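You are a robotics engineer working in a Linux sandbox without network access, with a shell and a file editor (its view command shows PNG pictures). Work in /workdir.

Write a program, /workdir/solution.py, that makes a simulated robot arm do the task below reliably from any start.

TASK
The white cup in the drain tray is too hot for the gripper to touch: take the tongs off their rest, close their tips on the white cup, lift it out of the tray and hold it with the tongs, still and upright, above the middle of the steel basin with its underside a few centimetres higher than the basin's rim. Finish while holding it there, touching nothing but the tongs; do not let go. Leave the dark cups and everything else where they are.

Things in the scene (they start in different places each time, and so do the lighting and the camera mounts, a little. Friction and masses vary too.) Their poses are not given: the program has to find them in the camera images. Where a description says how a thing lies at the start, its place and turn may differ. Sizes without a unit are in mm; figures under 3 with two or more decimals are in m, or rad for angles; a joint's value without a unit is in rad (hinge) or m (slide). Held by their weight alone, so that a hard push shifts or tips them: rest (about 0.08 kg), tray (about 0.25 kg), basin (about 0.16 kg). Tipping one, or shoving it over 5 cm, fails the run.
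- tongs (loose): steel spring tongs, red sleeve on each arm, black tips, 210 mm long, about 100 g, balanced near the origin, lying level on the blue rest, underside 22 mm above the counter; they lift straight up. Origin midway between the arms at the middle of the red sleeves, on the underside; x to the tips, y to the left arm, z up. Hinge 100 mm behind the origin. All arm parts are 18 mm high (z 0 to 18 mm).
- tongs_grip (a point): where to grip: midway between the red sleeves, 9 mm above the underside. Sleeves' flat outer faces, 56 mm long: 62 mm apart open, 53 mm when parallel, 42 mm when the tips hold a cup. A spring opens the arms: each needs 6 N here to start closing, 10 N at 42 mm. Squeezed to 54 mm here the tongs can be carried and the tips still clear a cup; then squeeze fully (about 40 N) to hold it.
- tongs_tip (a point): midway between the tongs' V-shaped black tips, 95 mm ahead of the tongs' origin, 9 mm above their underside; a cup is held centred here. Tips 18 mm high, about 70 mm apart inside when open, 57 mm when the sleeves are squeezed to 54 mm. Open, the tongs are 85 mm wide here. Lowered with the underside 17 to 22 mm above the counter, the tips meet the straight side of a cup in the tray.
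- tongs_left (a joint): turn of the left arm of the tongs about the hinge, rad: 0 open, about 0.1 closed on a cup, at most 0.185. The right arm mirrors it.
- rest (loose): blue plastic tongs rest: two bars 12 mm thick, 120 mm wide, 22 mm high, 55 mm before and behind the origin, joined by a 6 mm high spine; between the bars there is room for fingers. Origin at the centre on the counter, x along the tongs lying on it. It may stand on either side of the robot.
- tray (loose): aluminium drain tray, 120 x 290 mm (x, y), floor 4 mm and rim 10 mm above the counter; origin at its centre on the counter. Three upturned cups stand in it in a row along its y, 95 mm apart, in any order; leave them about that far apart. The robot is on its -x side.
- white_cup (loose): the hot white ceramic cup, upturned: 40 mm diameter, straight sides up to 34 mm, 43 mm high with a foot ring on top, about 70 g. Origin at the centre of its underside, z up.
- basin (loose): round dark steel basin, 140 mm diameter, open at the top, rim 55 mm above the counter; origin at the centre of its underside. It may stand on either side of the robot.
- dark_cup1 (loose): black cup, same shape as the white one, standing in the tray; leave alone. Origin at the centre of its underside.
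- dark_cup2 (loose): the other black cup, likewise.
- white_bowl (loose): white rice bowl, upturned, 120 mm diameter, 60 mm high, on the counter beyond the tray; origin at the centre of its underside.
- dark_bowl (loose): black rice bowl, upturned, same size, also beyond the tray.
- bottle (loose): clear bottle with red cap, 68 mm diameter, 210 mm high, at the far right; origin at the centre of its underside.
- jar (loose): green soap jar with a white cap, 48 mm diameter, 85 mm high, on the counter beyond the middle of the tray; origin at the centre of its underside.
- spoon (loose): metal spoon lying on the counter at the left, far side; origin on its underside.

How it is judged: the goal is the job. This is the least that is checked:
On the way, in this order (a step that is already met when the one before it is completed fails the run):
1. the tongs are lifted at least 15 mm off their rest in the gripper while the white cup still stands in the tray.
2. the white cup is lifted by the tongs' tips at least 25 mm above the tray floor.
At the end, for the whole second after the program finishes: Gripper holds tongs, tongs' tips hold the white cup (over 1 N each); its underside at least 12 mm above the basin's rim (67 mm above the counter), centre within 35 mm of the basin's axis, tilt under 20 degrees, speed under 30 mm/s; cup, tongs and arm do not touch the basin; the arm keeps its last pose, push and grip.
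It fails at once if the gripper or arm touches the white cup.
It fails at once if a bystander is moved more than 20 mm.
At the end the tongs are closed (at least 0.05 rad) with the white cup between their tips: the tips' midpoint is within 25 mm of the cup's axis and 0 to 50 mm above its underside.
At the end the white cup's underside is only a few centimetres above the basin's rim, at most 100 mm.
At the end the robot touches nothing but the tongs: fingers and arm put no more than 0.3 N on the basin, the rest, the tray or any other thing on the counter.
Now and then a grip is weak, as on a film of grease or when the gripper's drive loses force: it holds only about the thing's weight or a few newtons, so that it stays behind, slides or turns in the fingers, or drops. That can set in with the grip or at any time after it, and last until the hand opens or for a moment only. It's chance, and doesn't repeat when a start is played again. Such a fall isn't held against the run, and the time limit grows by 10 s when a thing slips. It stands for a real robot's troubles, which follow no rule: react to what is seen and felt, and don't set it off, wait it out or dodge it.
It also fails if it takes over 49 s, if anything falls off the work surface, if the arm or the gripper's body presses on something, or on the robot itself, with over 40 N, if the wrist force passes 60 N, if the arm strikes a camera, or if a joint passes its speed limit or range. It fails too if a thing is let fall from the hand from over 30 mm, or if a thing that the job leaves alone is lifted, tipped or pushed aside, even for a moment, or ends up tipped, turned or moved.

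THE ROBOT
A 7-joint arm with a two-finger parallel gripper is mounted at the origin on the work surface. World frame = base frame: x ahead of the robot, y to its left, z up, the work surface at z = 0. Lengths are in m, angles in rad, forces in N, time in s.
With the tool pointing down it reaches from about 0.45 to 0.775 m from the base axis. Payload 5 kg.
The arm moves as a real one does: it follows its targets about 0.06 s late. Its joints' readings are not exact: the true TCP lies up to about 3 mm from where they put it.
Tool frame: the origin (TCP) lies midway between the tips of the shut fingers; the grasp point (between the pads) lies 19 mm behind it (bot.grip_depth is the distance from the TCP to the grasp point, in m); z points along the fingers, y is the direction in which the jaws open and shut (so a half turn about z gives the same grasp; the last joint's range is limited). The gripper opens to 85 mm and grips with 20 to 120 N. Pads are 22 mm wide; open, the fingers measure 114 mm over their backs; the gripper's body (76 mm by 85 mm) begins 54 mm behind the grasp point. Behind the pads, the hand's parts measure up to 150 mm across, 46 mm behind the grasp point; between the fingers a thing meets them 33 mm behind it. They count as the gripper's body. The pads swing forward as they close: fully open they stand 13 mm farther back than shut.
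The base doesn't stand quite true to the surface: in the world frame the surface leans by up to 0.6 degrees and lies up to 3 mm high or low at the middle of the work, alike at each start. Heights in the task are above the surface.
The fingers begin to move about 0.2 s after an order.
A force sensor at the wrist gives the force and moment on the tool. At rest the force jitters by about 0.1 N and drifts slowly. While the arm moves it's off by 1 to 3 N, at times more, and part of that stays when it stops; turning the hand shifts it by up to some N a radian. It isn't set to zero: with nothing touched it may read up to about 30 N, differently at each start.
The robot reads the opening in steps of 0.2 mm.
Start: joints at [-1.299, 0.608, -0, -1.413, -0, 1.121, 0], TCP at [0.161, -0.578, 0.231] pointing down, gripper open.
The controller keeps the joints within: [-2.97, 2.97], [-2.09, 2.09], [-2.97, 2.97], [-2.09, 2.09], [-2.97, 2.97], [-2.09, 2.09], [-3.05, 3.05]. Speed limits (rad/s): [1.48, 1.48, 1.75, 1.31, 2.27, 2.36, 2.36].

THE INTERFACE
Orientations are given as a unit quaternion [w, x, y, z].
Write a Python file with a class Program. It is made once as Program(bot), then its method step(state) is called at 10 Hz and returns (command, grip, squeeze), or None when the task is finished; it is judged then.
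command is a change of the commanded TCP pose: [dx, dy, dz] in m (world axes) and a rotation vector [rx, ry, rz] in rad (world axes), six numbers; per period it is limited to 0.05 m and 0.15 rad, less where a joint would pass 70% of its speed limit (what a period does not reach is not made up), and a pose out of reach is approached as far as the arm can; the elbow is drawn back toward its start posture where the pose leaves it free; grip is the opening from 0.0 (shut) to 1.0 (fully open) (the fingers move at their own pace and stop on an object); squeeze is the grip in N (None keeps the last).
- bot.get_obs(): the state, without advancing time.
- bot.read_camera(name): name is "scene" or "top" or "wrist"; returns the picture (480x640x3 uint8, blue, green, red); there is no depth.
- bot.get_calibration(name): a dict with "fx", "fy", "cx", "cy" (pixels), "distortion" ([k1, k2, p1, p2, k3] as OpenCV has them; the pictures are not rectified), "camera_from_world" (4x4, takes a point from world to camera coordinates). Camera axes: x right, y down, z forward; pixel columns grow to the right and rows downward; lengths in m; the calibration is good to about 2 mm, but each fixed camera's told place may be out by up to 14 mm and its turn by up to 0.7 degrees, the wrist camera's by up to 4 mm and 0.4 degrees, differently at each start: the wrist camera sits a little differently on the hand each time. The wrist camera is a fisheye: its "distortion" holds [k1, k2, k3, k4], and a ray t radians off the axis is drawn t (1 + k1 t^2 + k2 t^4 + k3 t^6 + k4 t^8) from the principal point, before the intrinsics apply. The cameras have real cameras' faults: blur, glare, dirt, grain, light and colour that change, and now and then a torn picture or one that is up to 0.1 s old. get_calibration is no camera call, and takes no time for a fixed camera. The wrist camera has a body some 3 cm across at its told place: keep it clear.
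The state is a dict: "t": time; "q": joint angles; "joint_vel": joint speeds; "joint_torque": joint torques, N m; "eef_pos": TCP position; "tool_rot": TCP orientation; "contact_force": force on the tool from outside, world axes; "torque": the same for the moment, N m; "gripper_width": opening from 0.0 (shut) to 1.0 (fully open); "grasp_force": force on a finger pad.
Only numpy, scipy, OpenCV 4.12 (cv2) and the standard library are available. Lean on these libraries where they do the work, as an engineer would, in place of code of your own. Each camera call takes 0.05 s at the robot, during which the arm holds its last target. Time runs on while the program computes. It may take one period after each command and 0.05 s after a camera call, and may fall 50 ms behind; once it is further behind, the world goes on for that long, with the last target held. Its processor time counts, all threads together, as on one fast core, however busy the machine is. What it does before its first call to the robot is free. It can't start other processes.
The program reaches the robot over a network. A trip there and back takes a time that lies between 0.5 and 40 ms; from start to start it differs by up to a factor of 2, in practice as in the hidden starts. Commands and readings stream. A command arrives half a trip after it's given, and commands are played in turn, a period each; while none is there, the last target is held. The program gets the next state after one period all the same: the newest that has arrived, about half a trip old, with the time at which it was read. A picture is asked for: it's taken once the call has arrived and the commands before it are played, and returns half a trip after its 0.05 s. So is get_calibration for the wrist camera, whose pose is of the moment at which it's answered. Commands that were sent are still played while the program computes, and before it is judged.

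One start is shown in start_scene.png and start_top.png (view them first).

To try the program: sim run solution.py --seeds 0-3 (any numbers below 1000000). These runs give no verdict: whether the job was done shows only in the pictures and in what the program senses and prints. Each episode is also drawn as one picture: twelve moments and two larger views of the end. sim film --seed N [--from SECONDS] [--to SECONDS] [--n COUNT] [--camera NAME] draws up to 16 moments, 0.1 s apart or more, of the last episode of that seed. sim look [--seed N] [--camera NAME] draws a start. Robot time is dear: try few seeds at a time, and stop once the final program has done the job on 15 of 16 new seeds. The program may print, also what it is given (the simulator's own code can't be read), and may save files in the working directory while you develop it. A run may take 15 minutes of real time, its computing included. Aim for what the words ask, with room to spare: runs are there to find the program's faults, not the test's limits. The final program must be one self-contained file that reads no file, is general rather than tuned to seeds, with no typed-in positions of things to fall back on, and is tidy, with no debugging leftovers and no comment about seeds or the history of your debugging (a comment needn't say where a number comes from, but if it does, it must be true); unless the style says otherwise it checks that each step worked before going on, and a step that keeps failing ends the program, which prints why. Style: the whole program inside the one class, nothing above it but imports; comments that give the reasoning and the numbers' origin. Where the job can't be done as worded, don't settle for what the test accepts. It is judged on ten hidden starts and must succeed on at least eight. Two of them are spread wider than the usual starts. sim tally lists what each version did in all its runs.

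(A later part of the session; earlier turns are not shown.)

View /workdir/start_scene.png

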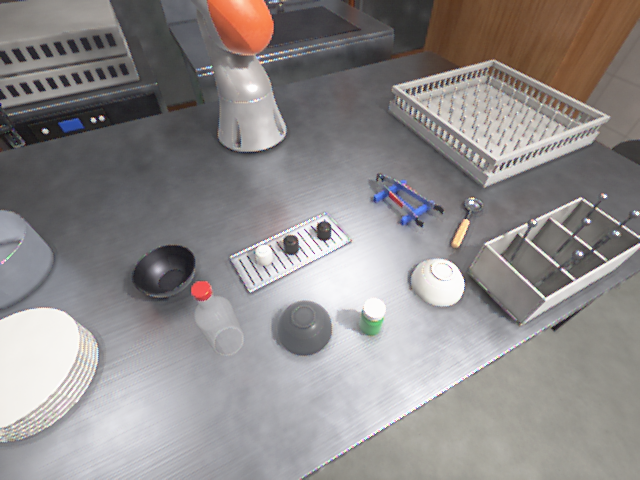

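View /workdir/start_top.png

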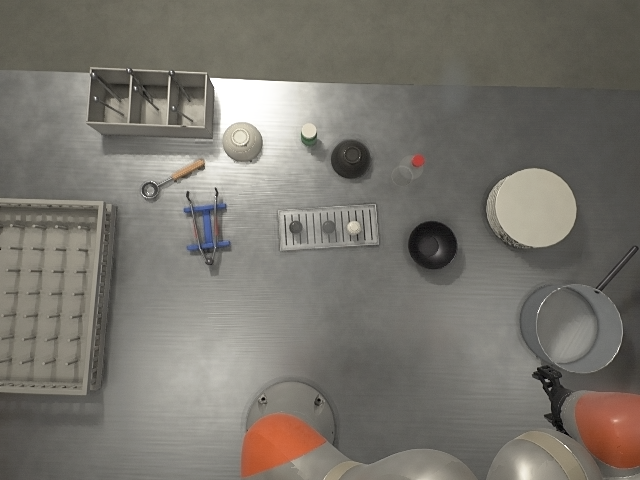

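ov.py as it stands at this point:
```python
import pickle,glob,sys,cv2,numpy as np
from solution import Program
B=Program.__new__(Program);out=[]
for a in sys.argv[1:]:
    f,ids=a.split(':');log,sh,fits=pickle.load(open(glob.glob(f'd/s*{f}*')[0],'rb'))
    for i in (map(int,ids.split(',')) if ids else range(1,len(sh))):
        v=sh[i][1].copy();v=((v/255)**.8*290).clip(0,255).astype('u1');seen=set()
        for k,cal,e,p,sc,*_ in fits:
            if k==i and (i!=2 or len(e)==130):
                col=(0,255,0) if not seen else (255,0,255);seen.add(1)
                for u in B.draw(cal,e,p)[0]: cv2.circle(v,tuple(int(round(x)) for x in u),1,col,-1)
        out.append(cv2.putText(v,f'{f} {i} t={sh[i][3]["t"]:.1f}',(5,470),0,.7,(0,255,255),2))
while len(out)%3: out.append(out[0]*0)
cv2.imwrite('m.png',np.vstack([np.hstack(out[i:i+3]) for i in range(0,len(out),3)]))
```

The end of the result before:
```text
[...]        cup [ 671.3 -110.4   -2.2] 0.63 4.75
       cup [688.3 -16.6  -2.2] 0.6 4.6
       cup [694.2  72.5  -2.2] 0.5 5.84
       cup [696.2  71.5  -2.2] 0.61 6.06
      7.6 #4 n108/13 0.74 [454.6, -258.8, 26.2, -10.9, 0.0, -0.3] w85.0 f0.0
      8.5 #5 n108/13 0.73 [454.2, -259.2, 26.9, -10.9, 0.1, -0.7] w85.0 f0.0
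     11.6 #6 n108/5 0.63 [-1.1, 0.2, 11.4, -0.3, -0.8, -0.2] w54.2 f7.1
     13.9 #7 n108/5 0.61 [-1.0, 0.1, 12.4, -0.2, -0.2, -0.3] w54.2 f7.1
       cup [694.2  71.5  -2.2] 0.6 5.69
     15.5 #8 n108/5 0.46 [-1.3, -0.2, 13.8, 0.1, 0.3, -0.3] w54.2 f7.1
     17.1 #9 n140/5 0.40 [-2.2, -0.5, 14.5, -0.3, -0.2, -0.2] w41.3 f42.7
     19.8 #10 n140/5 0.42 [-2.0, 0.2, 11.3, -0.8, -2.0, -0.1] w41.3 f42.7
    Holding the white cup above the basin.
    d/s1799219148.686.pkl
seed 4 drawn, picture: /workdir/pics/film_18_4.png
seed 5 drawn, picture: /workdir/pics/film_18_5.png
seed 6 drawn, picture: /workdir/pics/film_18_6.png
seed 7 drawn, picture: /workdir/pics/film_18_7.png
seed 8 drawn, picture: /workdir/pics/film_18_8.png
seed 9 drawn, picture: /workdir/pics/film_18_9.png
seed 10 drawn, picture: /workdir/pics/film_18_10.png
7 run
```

View /workdir/pics/film_11_0.png

```bash
cd /workdir; python3 ov.py 957.155:3,8,10 069.018:3,8,10 061.733:3,8,10 148.686:8,9,10; cat > l.py <<'E'
import pickle,glob,sys,numpy as np
from scipy.spatial.transform import Rotation as R
np.set_printoptions(precision=2,suppress=True,linewidth=200)
log,sh,fits=pickle.load(open(glob.glob(f'd/s*{sys.argv[1]}*')[0],'rb'));f0=log[0][0]['contact_force']
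for s,p,o in log:
    if float(sys.argv[2])<=s['t']<=float(sys.argv[3]): print('%.2f'%s['t'],(s['eef_pos']*1e3).round(1),'cmdz %.1f tilt %.1f'%(p[2]*1e3,p[4]*57.3),'o %.0f w %.1f g %.1f'%(o*1e3,s['gripper_width']*85,s['grasp_force']),s['contact_force']-f0,R.from_quat(s['tool_rot'],scalar_first=True).inv().apply(s['torque']))
E
python3 l.py 060.876 8 21
```

View /workdir/m.png

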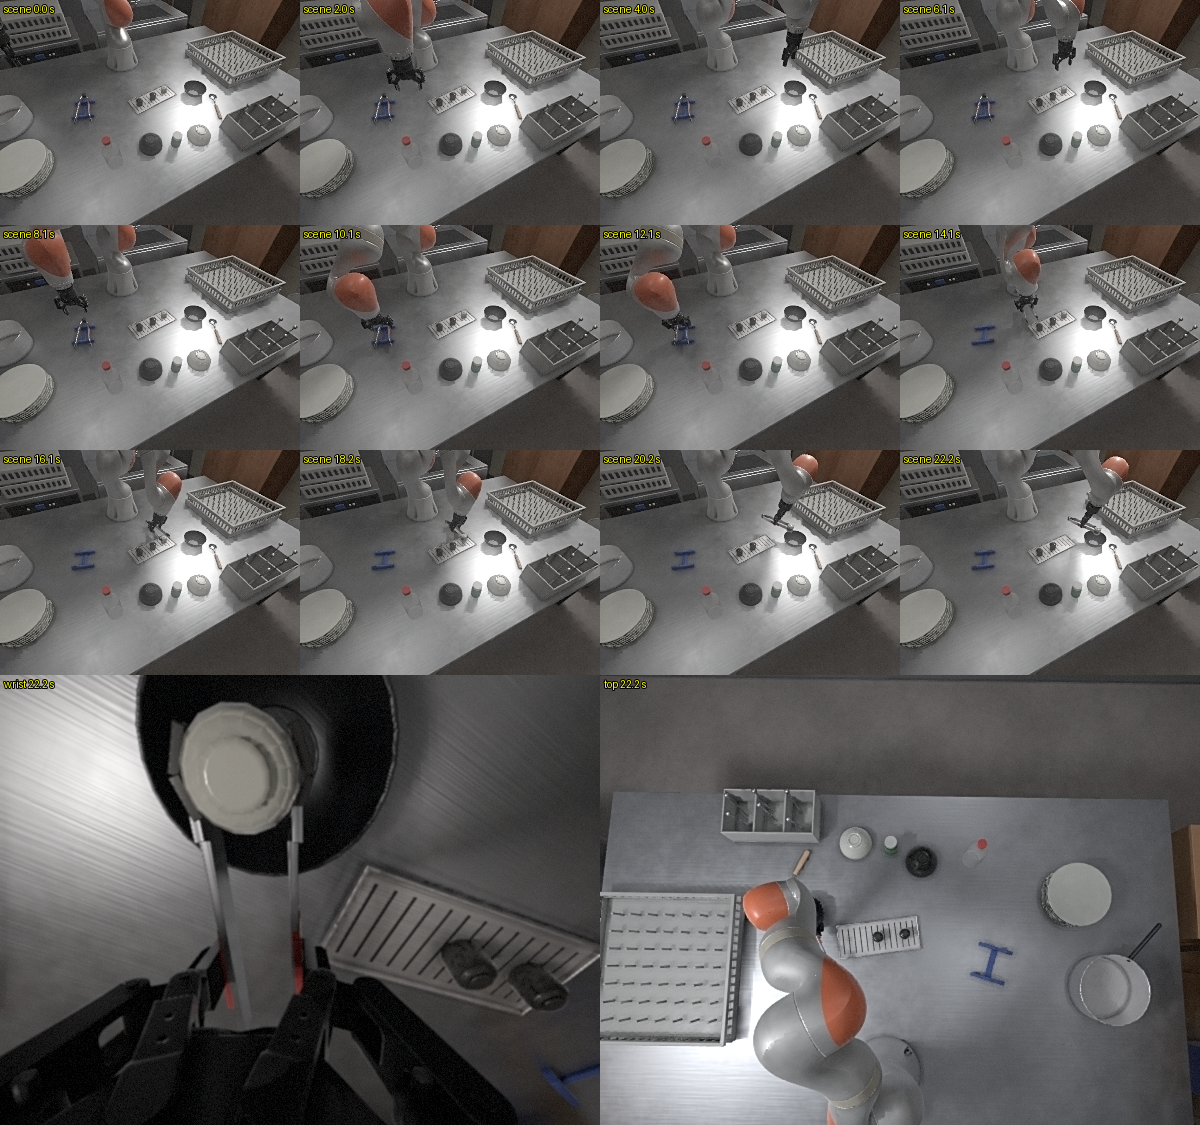

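```text
8.12 [533.3 329.   65.6] cmdz 58.6 tilt 0.4 o 85 w 85.0 g 0.0 [-0.59  0.67  2.04] [-0.15  0.1   0.1 ]
8.22 [533.1 328.8  55.9] cmdz 48.9 tilt 0.5 o 85 w 85.0 g 0.0 [ 0.52  0.19 -0.05] [-0.18  0.09  0.11]
8.32 [533.1 328.6  46.1] cmdz 39.3 tilt 0.6 o 85 w 85.0 g 0.0 [-0.32 -0.02 -0.41] [-0.16  0.11  0.11]
8.43 [532.9 328.4  38.7] cmdz 37.6 tilt 0.6 o 80 w 85.0 g 0.0 [-0.74  0.28 -1.48] [-0.17  0.09  0.1 ]
8.53 [533.1 328.6  36.6] cmdz 34.3 tilt 0.6 o 80 w 85.0 g 0.0 [-0.34  0.27  0.67] [-0.15  0.11  0.11]
8.62 [533.2 328.6  32.8] cmdz 29.3 tilt 0.6 o 80 w 80.1 g 0.0 [-0.2   0.23  0.8 ] [-0.17  0.1   0.11]
8.72 [533.1 328.6  27.8] cmdz 24.3 tilt 0.6 o 80 w 80.1 g 0.0 [ 0.23 -0.05  0.02] [-0.16  0.1   0.11]
8.82 [533.1 328.6  22.8] cmdz 19.3 tilt 0.6 o 80 w 80.1 g 0.0 [-0.03  0.41 -0.37] [-0.16  0.1   0.11]
8.93 [533.1 328.6  17.8] cmdz 14.3 tilt 0.6 o 80 w 80.1 g 0.0 [-0.54 -0.06 -0.22] [-0.16  0.1   0.1 ]
9.03 [533.1 328.5  13.3] cmdz 10.9 tilt 0.6 o 80 w 80.1 g 0.0 [-0.3   0.53 -0.26] [-0.16  0.1   0.1 ]
9.12 [533.1 328.5  10.4] cmdz 9.3 tilt 0.6 o 80 w 80.1 g 0.0 [-0.24 -0.1  -0.77] [-0.16  0.1   0.1 ]
9.22 [533.1 328.5   9.2] cmdz 9.3 tilt 0.6 o 64 w 80.1 g 0.0 [-0.35  0.25 -0.24] [-0.15  0.1   0.11]
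9.32 [533.1 328.5   9.3] cmdz 9.3 tilt 0.6 o 64 w 80.1 g 0.0 [-0.31  0.2   0.17] [-0.17  0.1   0.11]
9.43 [533.1 328.6   9.3] cmdz 9.3 tilt 0.6 o 64 w 71.0 g 0.0 [-0.4  -0.   -0.08] [-0.17  0.09  0.11]
9.53 [533.1 328.5   9.3] cmdz 9.3 tilt 0.6 o 64 w 64.0 g 0.0 [-0.6  -0.04 -0.13] [-0.15  0.1   0.1 ]
9.62 [533.1 328.6   9.3] cmdz 9.3 tilt 0.6 o 61 w 64.0 g 0.0 [-0.62 -0.02  0.07] [-0.15  0.1   0.1 ]
9.72 [533.1 328.6   9.3] cmdz 9.3 tilt 0.6 o 58 w 64.0 g 0.0 [-0.55  0.18 -0.01] [-0.17  0.1   0.1 ]
9.82 [533.3 328.6   9.7] cmdz 10.0 tilt 0.6 o 54 w 61.1 g 6.0 [-0.06  0.05  1.39] [-0.21  0.15  0.11]
9.93 [533.3 328.7  10.4] cmdz 10.7 tilt 0.6 o 54 w 58.2 g 6.3 [-0.04 -0.17 -0.36] [-0.15  0.12  0.11]
10.03 [533.4 328.7  11.1] cmdz 11.3 tilt 0.6 o 54 w 54.2 g 7.2 [0.21 0.39 1.24] [-0.2   0.16  0.11]
10.12 [533.  328.5  12.3] cmdz 15.0 tilt 0.6 o 54 w 54.2 g 7.1 [-0.29  0.63 -1.73] [-0.15  0.1   0.12]
10.22 [533.  328.5  17. ] cmdz 22.4 tilt 0.6 o 54 w 54.2 g 7.1 [-0.42  0.98 -2.55] [-0.15  0.11  0.11]
10.32 [533.  328.5  25.6] cmdz 33.6 tilt 0.6 o 54 w 54.2 g 7.1 [-0.71 -0.13 -2.21] [-0.17  0.1   0.13]
10.43 [533.1 328.5  36.8] cmdz 44.8 tilt 0.6 o 54 w 54.2 g 7.1 [-0.06  0.21 -0.66] [-0.16  0.12  0.1 ]
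10.53 [533.2 328.6  47. ] cmdz 52.3 tilt 0.6 o 54 w 54.2 g 7.1 [-0.2  -0.7   0.04] [-0.15  0.12  0.11]
10.62 [533.2 328.6  53.4] cmdz 56.0 tilt 0.6 o 54 w 54.2 g 7.1 [-0.33 -0.06  0.18] [-0.16  0.11  0.11]
10.72 [533.2 328.6  56.1] cmdz 56.0 tilt 0.6 o 54 w 54.2 g 7.1 [-0.42 -0.05 -0.15] [-0.17  0.12  0.11]
10.82 [533.1 328.5  56. ] cmdz 56.0 tilt 0.6 o 54 w 54.2 g 7.1 [-0.22 -0.14 -0.9 ] [-0.16  0.11  0.1 ]
11.15 [531.4 327.5  55.9] cmdz 56.0 tilt 0.6 o 54 w 54.2 g 7.1 [ 0.46  0.77 -1.21] [-0.11  0.18  0.11]
11.25 [523.8 322.8  55.9] cmdz 56.0 tilt 0.6 o 54 w 54.2 g 7.1 [-0.13  0.5  -0.33] [-0.13  0.18  0.12]
11.35 [510.1 314.3  55.9] cmdz 56.0 tilt 0.6 o 54 w 54.2 g 7.1 [ 0.96  0.93 -0.62] [-0.1   0.18  0.11]
11.45 [491.5 302.9  55.9] cmdz 56.0 tilt 0.6 o 54 w 54.2 g 7.1 [-0.    0.06 -0.74] [-0.16  0.13  0.1 ]
11.55 [472.2 291.   56. ] cmdz 56.0 tilt 0.6 o 54 w 54.2 g 7.1 [-0.85 -0.38 -0.48] [-0.16  0.12  0.12]
11.65 [452.8 278.4  56. ] cmdz 56.0 tilt 0.6 o 54 w 54.2 g 7.1 [-0.23  1.28 -1.13] [-0.14  0.11  0.1 ]
11.75 [438.  263.3  56. ] cmdz 56.0 tilt 0.6 o 54 w 54.2 g 7.1 [-2.99  0.29 -0.88] [-0.11 -0.04  0.1 ]
11.85 [435.2 242.2  56.1] cmdz 56.1 tilt 0.6 o 54 w 54.2 g 7.1 [-1.85  1.79 -2.08] [-0.1  -0.03  0.1 ]
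11.95 [443.5 215.2  56.2] cmdz 56.2 tilt 0.6 o 54 w 54.2 g 7.1 [-0.75  1.85 -1.24] [-0.11  0.    0.11]
12.05 [457.5 183.8  56.3] cmdz 56.3 tilt 0.6 o 54 w 54.2 g 7.1 [-0.71  1.52 -1.16] [-0.15  0.12  0.11]
12.15 [469.2 151.7  56.4] cmdz 56.5 tilt 0.6 o 54 w 54.2 g 7.1 [-0.43  0.59 -0.8 ] [-0.16  0.12  0.1 ]
12.25 [478.5 118.9  56.5] cmdz 56.6 tilt 0.6 o 54 w 54.2 g 7.1 [ 0.81  0.16 -0.23] [-0.17  0.1   0.1 ]
12.35 [485.6  85.5  56.6] cmdz 56.7 tilt 0.6 o 54 w 54.2 g 7.1 [ 0.29 -0.12 -0.97] [-0.18  0.09  0.09]
12.45 [490.4  51.7  56.7] cmdz 56.8 tilt 0.6 o 54 w 54.2 g 7.1 [-0.48 -0.59  0.12] [-0.19  0.08  0.09]
12.55 [492.8  17.7  56.8] cmdz 56.9 tilt 0.5 o 54 w 54.2 g 7.1 [-0.38 -0.15 -1.8 ] [-0.17  0.09  0.08]
12.65 [493.  -16.3  56.9] cmdz 57.0 tilt 0.5 o 54 w 54.2 g 7.1 [-0.36  1.5  -1.47] [-0.18  0.08  0.1 ]
12.75 [494.  -46.9  57. ] cmdz 57.1 tilt 0.5 o 54 w 54.2 g 7.1 [-1.49 -2.   -0.98] [-0.27 -0.07  0.08]
12.85 [503.2 -67.4  57. ] cmdz 57.1 tilt 0.5 o 54 w 54.2 g 7.1 [-2.61 -1.11 -1.7 ] [-0.29 -0.07  0.08]
12.95 [518.7 -77.4  57.1] cmdz 57.1 tilt 0.5 o 54 w 54.2 g 7.1 [-1.4  -1.55 -0.7 ] [-0.31  0.01  0.08]
13.05 [532.5 -79.2  57.2] cmdz 57.1 tilt 0.5 o 54 w 54.2 g 7.1 [ 0.79 -0.06 -1.17] [-0.2   0.13  0.08]
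13.15 [538.1 -79.8  57.1] cmdz 57.1 tilt 0.5 o 54 w 54.2 g 7.1 [ 0.64 -0.11 -0.8 ] [-0.21  0.1   0.08]
13.25 [538.  -79.8  57.1] cmdz 57.1 tilt 0.5 o 54 w 54.2 g 7.1 [-0.47 -0.05 -0.94] [-0.18  0.04  0.09]
13.58 [538.  -79.9  56.6] cmdz 55.2 tilt 0.5 o 54 w 54.2 g 7.1 [-0.02 -0.34 -0.64] [-0.19  0.05  0.09]
13.68 [537.7 -79.8  54.1] cmdz 51.4 tilt 0.5 o 54 w 54.2 g 7.1 [-0.47 -0.44 -0.79] [-0.19  0.05  0.1 ]
13.78 [537.3 -79.8  50.3] cmdz 47.5 tilt 0.4 o 54 w 54.2 g 7.1 [-0.48 -0.1  -0.93] [-0.17  0.04  0.08]
13.88 [536.9 -79.8  47. ] cmdz 45.6 tilt 0.4 o 54 w 54.2 g 7.1 [-0.69  0.08 -1.4 ] [-0.17  0.03  0.08]
13.98 [536.8 -79.8  45. ] cmdz 43.7 tilt 0.4 o 54 w 54.2 g 7.1 [-0.31  0.18 -1.26] [-0.18  0.04  0.08]
14.08 [536.9 -79.8  42.5] cmdz 39.8 tilt 0.4 o 54 w 54.2 g 7.1 [-0.32  0.06 -0.86] [-0.19  0.03  0.1 ]
14.18 [536.9 -79.8  38.1] cmdz 34.0 tilt 0.4 o 54 w 54.2 g 7.1 [-0.82 -0.48  0.01] [-0.2   0.03  0.09]
14.28 [536.8 -79.8  32.3] cmdz 28.1 tilt 0.4 o 54 w 54.2 g 7.1 [-0.73  0.39 -0.62] [-0.16  0.04  0.1 ]
14.38 [536.8 -79.8  26.4] cmdz 22.3 tilt 0.4 o 54 w 54.2 g 7.1 [-0.3   0.17 -1.43] [-0.18  0.02  0.09]
14.48 [536.8 -79.8  20.6] cmdz 16.5 tilt 0.4 o 54 w 54.2 g 7.1 [-1.01 -0.06 -1.23] [-0.18  0.03  0.08]
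14.58 [536.8 -79.8  15.3] cmdz 12.6 tilt 0.4 o 54 w 54.2 g 7.1 [-0.16 -0.15 -1.67] [-0.19  0.01  0.09]
14.68 [536.7 -79.8  11.9] cmdz 10.6 tilt 0.4 o 54 w 54.2 g 7.1 [-0.66 -0.04 -1.51] [-0.2   0.03  0.09]
14.78 [536.8 -79.8  10.6] cmdz 10.6 tilt 0.4 o 54 w 54.2 g 7.1 [-0.53 -0.27 -1.34] [-0.19  0.03  0.09]
14.88 [536.8 -79.8  10.6] cmdz 10.6 tilt 0.4 o 54 w 54.2 g 7.1 [-0.32 -0.39 -0.87] [-0.19  0.03  0.09]
15.22 [536.8 -79.9  10.6] cmdz 10.6 tilt 0.4 o 0 w 54.2 g 7.1 [-0.16 -0.38 -1.16] [-0.2   0.02  0.08]
15.32 [536.8 -79.9  10.6] cmdz 10.6 tilt 0.4 o 0 w 54.2 g 7.1 [-0.33 -0.32 -1.09] [-0.19  0.03  0.11]
15.42 [536.8 -79.8  10.6] cmdz 10.6 tilt 0.4 o 0 w 44.7 g 10.2 [-0.28 -0.28 -1.4 ] [-0.19  0.02  0.09]
15.52 [536.8 -79.8  10.6] cmdz 10.6 tilt 0.4 o 0 w 41.3 g 42.7 [-0.42 -0.22 -1.  ] [-0.2   0.04  0.1 ]
15.62 [536.8 -79.8  10.6] cmdz 10.6 tilt 0.4 o 0 w 41.3 g 42.7 [-0.61 -0.42 -0.99] [-0.2   0.04  0.09]
15.72 [536.8 -79.8  10.6] cmdz 10.6 tilt 0.4 o 0 w 41.3 g 42.7 [-0.53 -0.49 -0.86] [-0.22  0.05  0.09]
15.82 [536.8 -79.8  11. ] cmdz 11.9 tilt 0.4 o 0 w 41.3 g 42.7 [-0.35 -0.06 -1.78] [-0.19  0.03  0.1 ]
15.92 [536.7 -79.8  12.5] cmdz 14.4 tilt 0.4 o 0 w 41.3 g 42.6 [-0.33  0.12 -2.1 ] [-0.17 -0.02  0.08]
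16.02 [536.7 -79.8  15.4] cmdz 18.1 tilt 0.4 o 0 w 41.3 g 42.6 [-1.17  0.01 -1.64] [-0.19 -0.03  0.09]
16.12 [536.8 -79.8  19.2] cmdz 21.9 tilt 0.4 o 0 w 41.3 g 42.6 [-0.62  0.47 -1.36] [-0.17 -0.04  0.09]
16.22 [536.8 -79.8  22.6] cmdz 24.4 tilt 0.4 o 0 w 41.3 g 42.6 [-0.52 -0.01 -2.06] [-0.19 -0.03  0.07]
16.32 [536.8 -79.8  24.7] cmdz 25.6 tilt 0.4 o 0 w 41.3 g 42.6 [-0.42 -0.02 -2.03] [-0.17 -0.03  0.09]
16.42 [536.8 -79.8  25.6] cmdz 25.6 tilt 0.4 o 0 w 41.3 g 42.6 [-0.35 -0.1  -1.47] [-0.17 -0.02  0.09]
16.52 [536.8 -79.8  25.6] cmdz 25.6 tilt 0.4 o 0 w 41.3 g 42.6 [-0.37 -0.2  -1.74] [-0.17 -0.03  0.09]
16.85 [536.7 -79.8  26.6] cmdz 29.2 tilt 0.4 o 0 w 41.3 g 42.6 [-0.35 -0.4  -2.48] [-0.18 -0.03  0.1 ]
16.95 [536.7 -79.8  31.2] cmdz 36.5 tilt 0.4 o 0 w 41.3 g 42.6 [-0.67  0.1  -2.03] [-0.18 -0.04  0.08]
17.05 [536.7 -79.8  39.5] cmdz 47.3 tilt 0.4 o 0 w 41.3 g 42.6 [-0.35  0.54 -2.71] [-0.18 -0.04  0.09]
17.15 [536.8 -79.8  50.4] cmdz 58.1 tilt 0.4 o 0 w 41.3 g 42.6 [-0.71 -0.51 -1.07] [-0.19 -0.03  0.08]
17.25 [536.8 -79.8  61.2] cmdz 69.0 tilt 0.4 o 0 w 41.3 g 42.6 [ 0.05 -0.42 -1.14] [-0.18 -0.02  0.09]
17.35 [536.8 -79.8  72.1] cmdz 79.8 tilt 0.4 o 0 w 41.3 g 42.6 [-0.07  0.22 -1.49] [-0.17 -0.04  0.09]
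17.45 [536.9 -79.9  81.9] cmdz 87.0 tilt 0.4 o 0 w 41.3 g 42.6 [-0.25 -0.54 -1.56] [-0.21 -0.04  0.07]
17.55 [536.9 -79.9  88.1] cmdz 90.6 tilt 0.4 o 0 w 41.3 g 42.6 [-0.07  0.42 -1.34] [-0.18 -0.02  0.08]
17.65 [534.7 -79.5  90.7] cmdz 90.6 tilt 0.4 o 0 w 41.3 g 42.6 [ 1.49 -0.48 -1.26] [-0.22  0.07  0.09]
17.75 [524.5 -78.   90.6] cmdz 90.6 tilt 0.4 o 0 w 41.3 g 42.6 [ 1.77  0.48 -1.58] [-0.21  0.07  0.08]
17.85 [508.1 -77.6  90.6] cmdz 90.6 tilt 0.4 o 0 w 41.3 g 42.6 [-0.36  1.59 -3.45] [-0.08  0.02  0.07]
17.95 [492.1 -85.   90.6] cmdz 90.7 tilt 0.4 o 0 w 41.3 g 42.6 [ 0.12  2.42 -1.46] [-0.05 -0.07  0.07]
18.05 [ 482.2 -101.3   90.7] cmdz 90.7 tilt 0.5 o 0 w 41.3 g 42.6 [ 0.22  1.71 -0.84] [-0.05 -0.06  0.09]
18.15 [ 476.3 -124.4   90.8] cmdz 90.8 tilt 0.5 o 0 w 41.3 g 42.6 [-0.82  0.96 -1.89] [-0.18  0.03  0.1 ]
18.25 [ 469.6 -147.7   90.8] cmdz 90.9 tilt 0.5 o 0 w 41.3 g 42.6 [ 1.82 -0.13 -1.3 ] [-0.18  0.06  0.11]
18.35 [ 461.8 -170.6   90.9] cmdz 90.9 tilt 0.6 o 0 w 41.3 g 42.6 [-0.67  0.79 -1.89] [-0.16  0.07  0.11]
18.45 [ 452.9 -193.    90.9] cmdz 91.0 tilt 0.6 o 0 w 41.3 g 42.6 [-1.03  0.32 -1.11] [-0.16  0.09  0.11]
18.55 [ 442.9 -215.    91. ] cmdz 91.1 tilt 0.7 o 0 w 41.3 g 42.6 [-0.44 -0.14 -0.84] [-0.14  0.11  0.11]
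18.65 [ 431.8 -236.5   91. ] cmdz 91.1 tilt 0.7 o 0 w 41.3 g 42.6 [ 1.97  0.88 -1.77] [-0.13  0.11  0.1 ]
18.75 [ 421.1 -257.1   91.1] cmdz 91.2 tilt 0.7 o 0 w 41.3 g 42.6 [-0.38 -0.99 -1.81] [-0.16  0.06  0.12]
18.85 [ 416.3 -276.    91.1] cmdz 91.2 tilt 0.8 o 0 w 41.3 g 42.6 [-0.53 -0.42 -0.29] [-0.22  0.01  0.12]
18.95 [ 422.2 -292.5   91.2] cmdz 91.2 tilt 0.8 o 0 w 41.3 g 42.6 [-2.61 -0.55 -0.44] [-0.24  0.03  0.12]
19.05 [ 435.5 -305.7   91.2] cmdz 91.2 tilt 0.8 o 0 w 41.3 g 42.6 [-0.01 -1.35 -2.34] [-0.19  0.17  0.12]
19.15 [ 446.7 -313.3   91.2] cmdz 91.2 tilt 0.8 o 0 w 41.3 g 42.6 [ 2.03 -1.35 -1.74] [-0.12  0.22  0.1 ]
19.25 [ 451.2 -316.5   91.1] cmdz 91.2 tilt 0.8 o 0 w 41.3 g 42.6 [ 1.06 -0.69 -1.19] [-0.1   0.21  0.1 ]
19.35 [ 451.2 -316.4   91.1] cmdz 91.2 tilt 0.8 o 0 w 41.3 g 42.6 [-0.09  0.45 -1.56] [-0.1   0.13  0.11]
```

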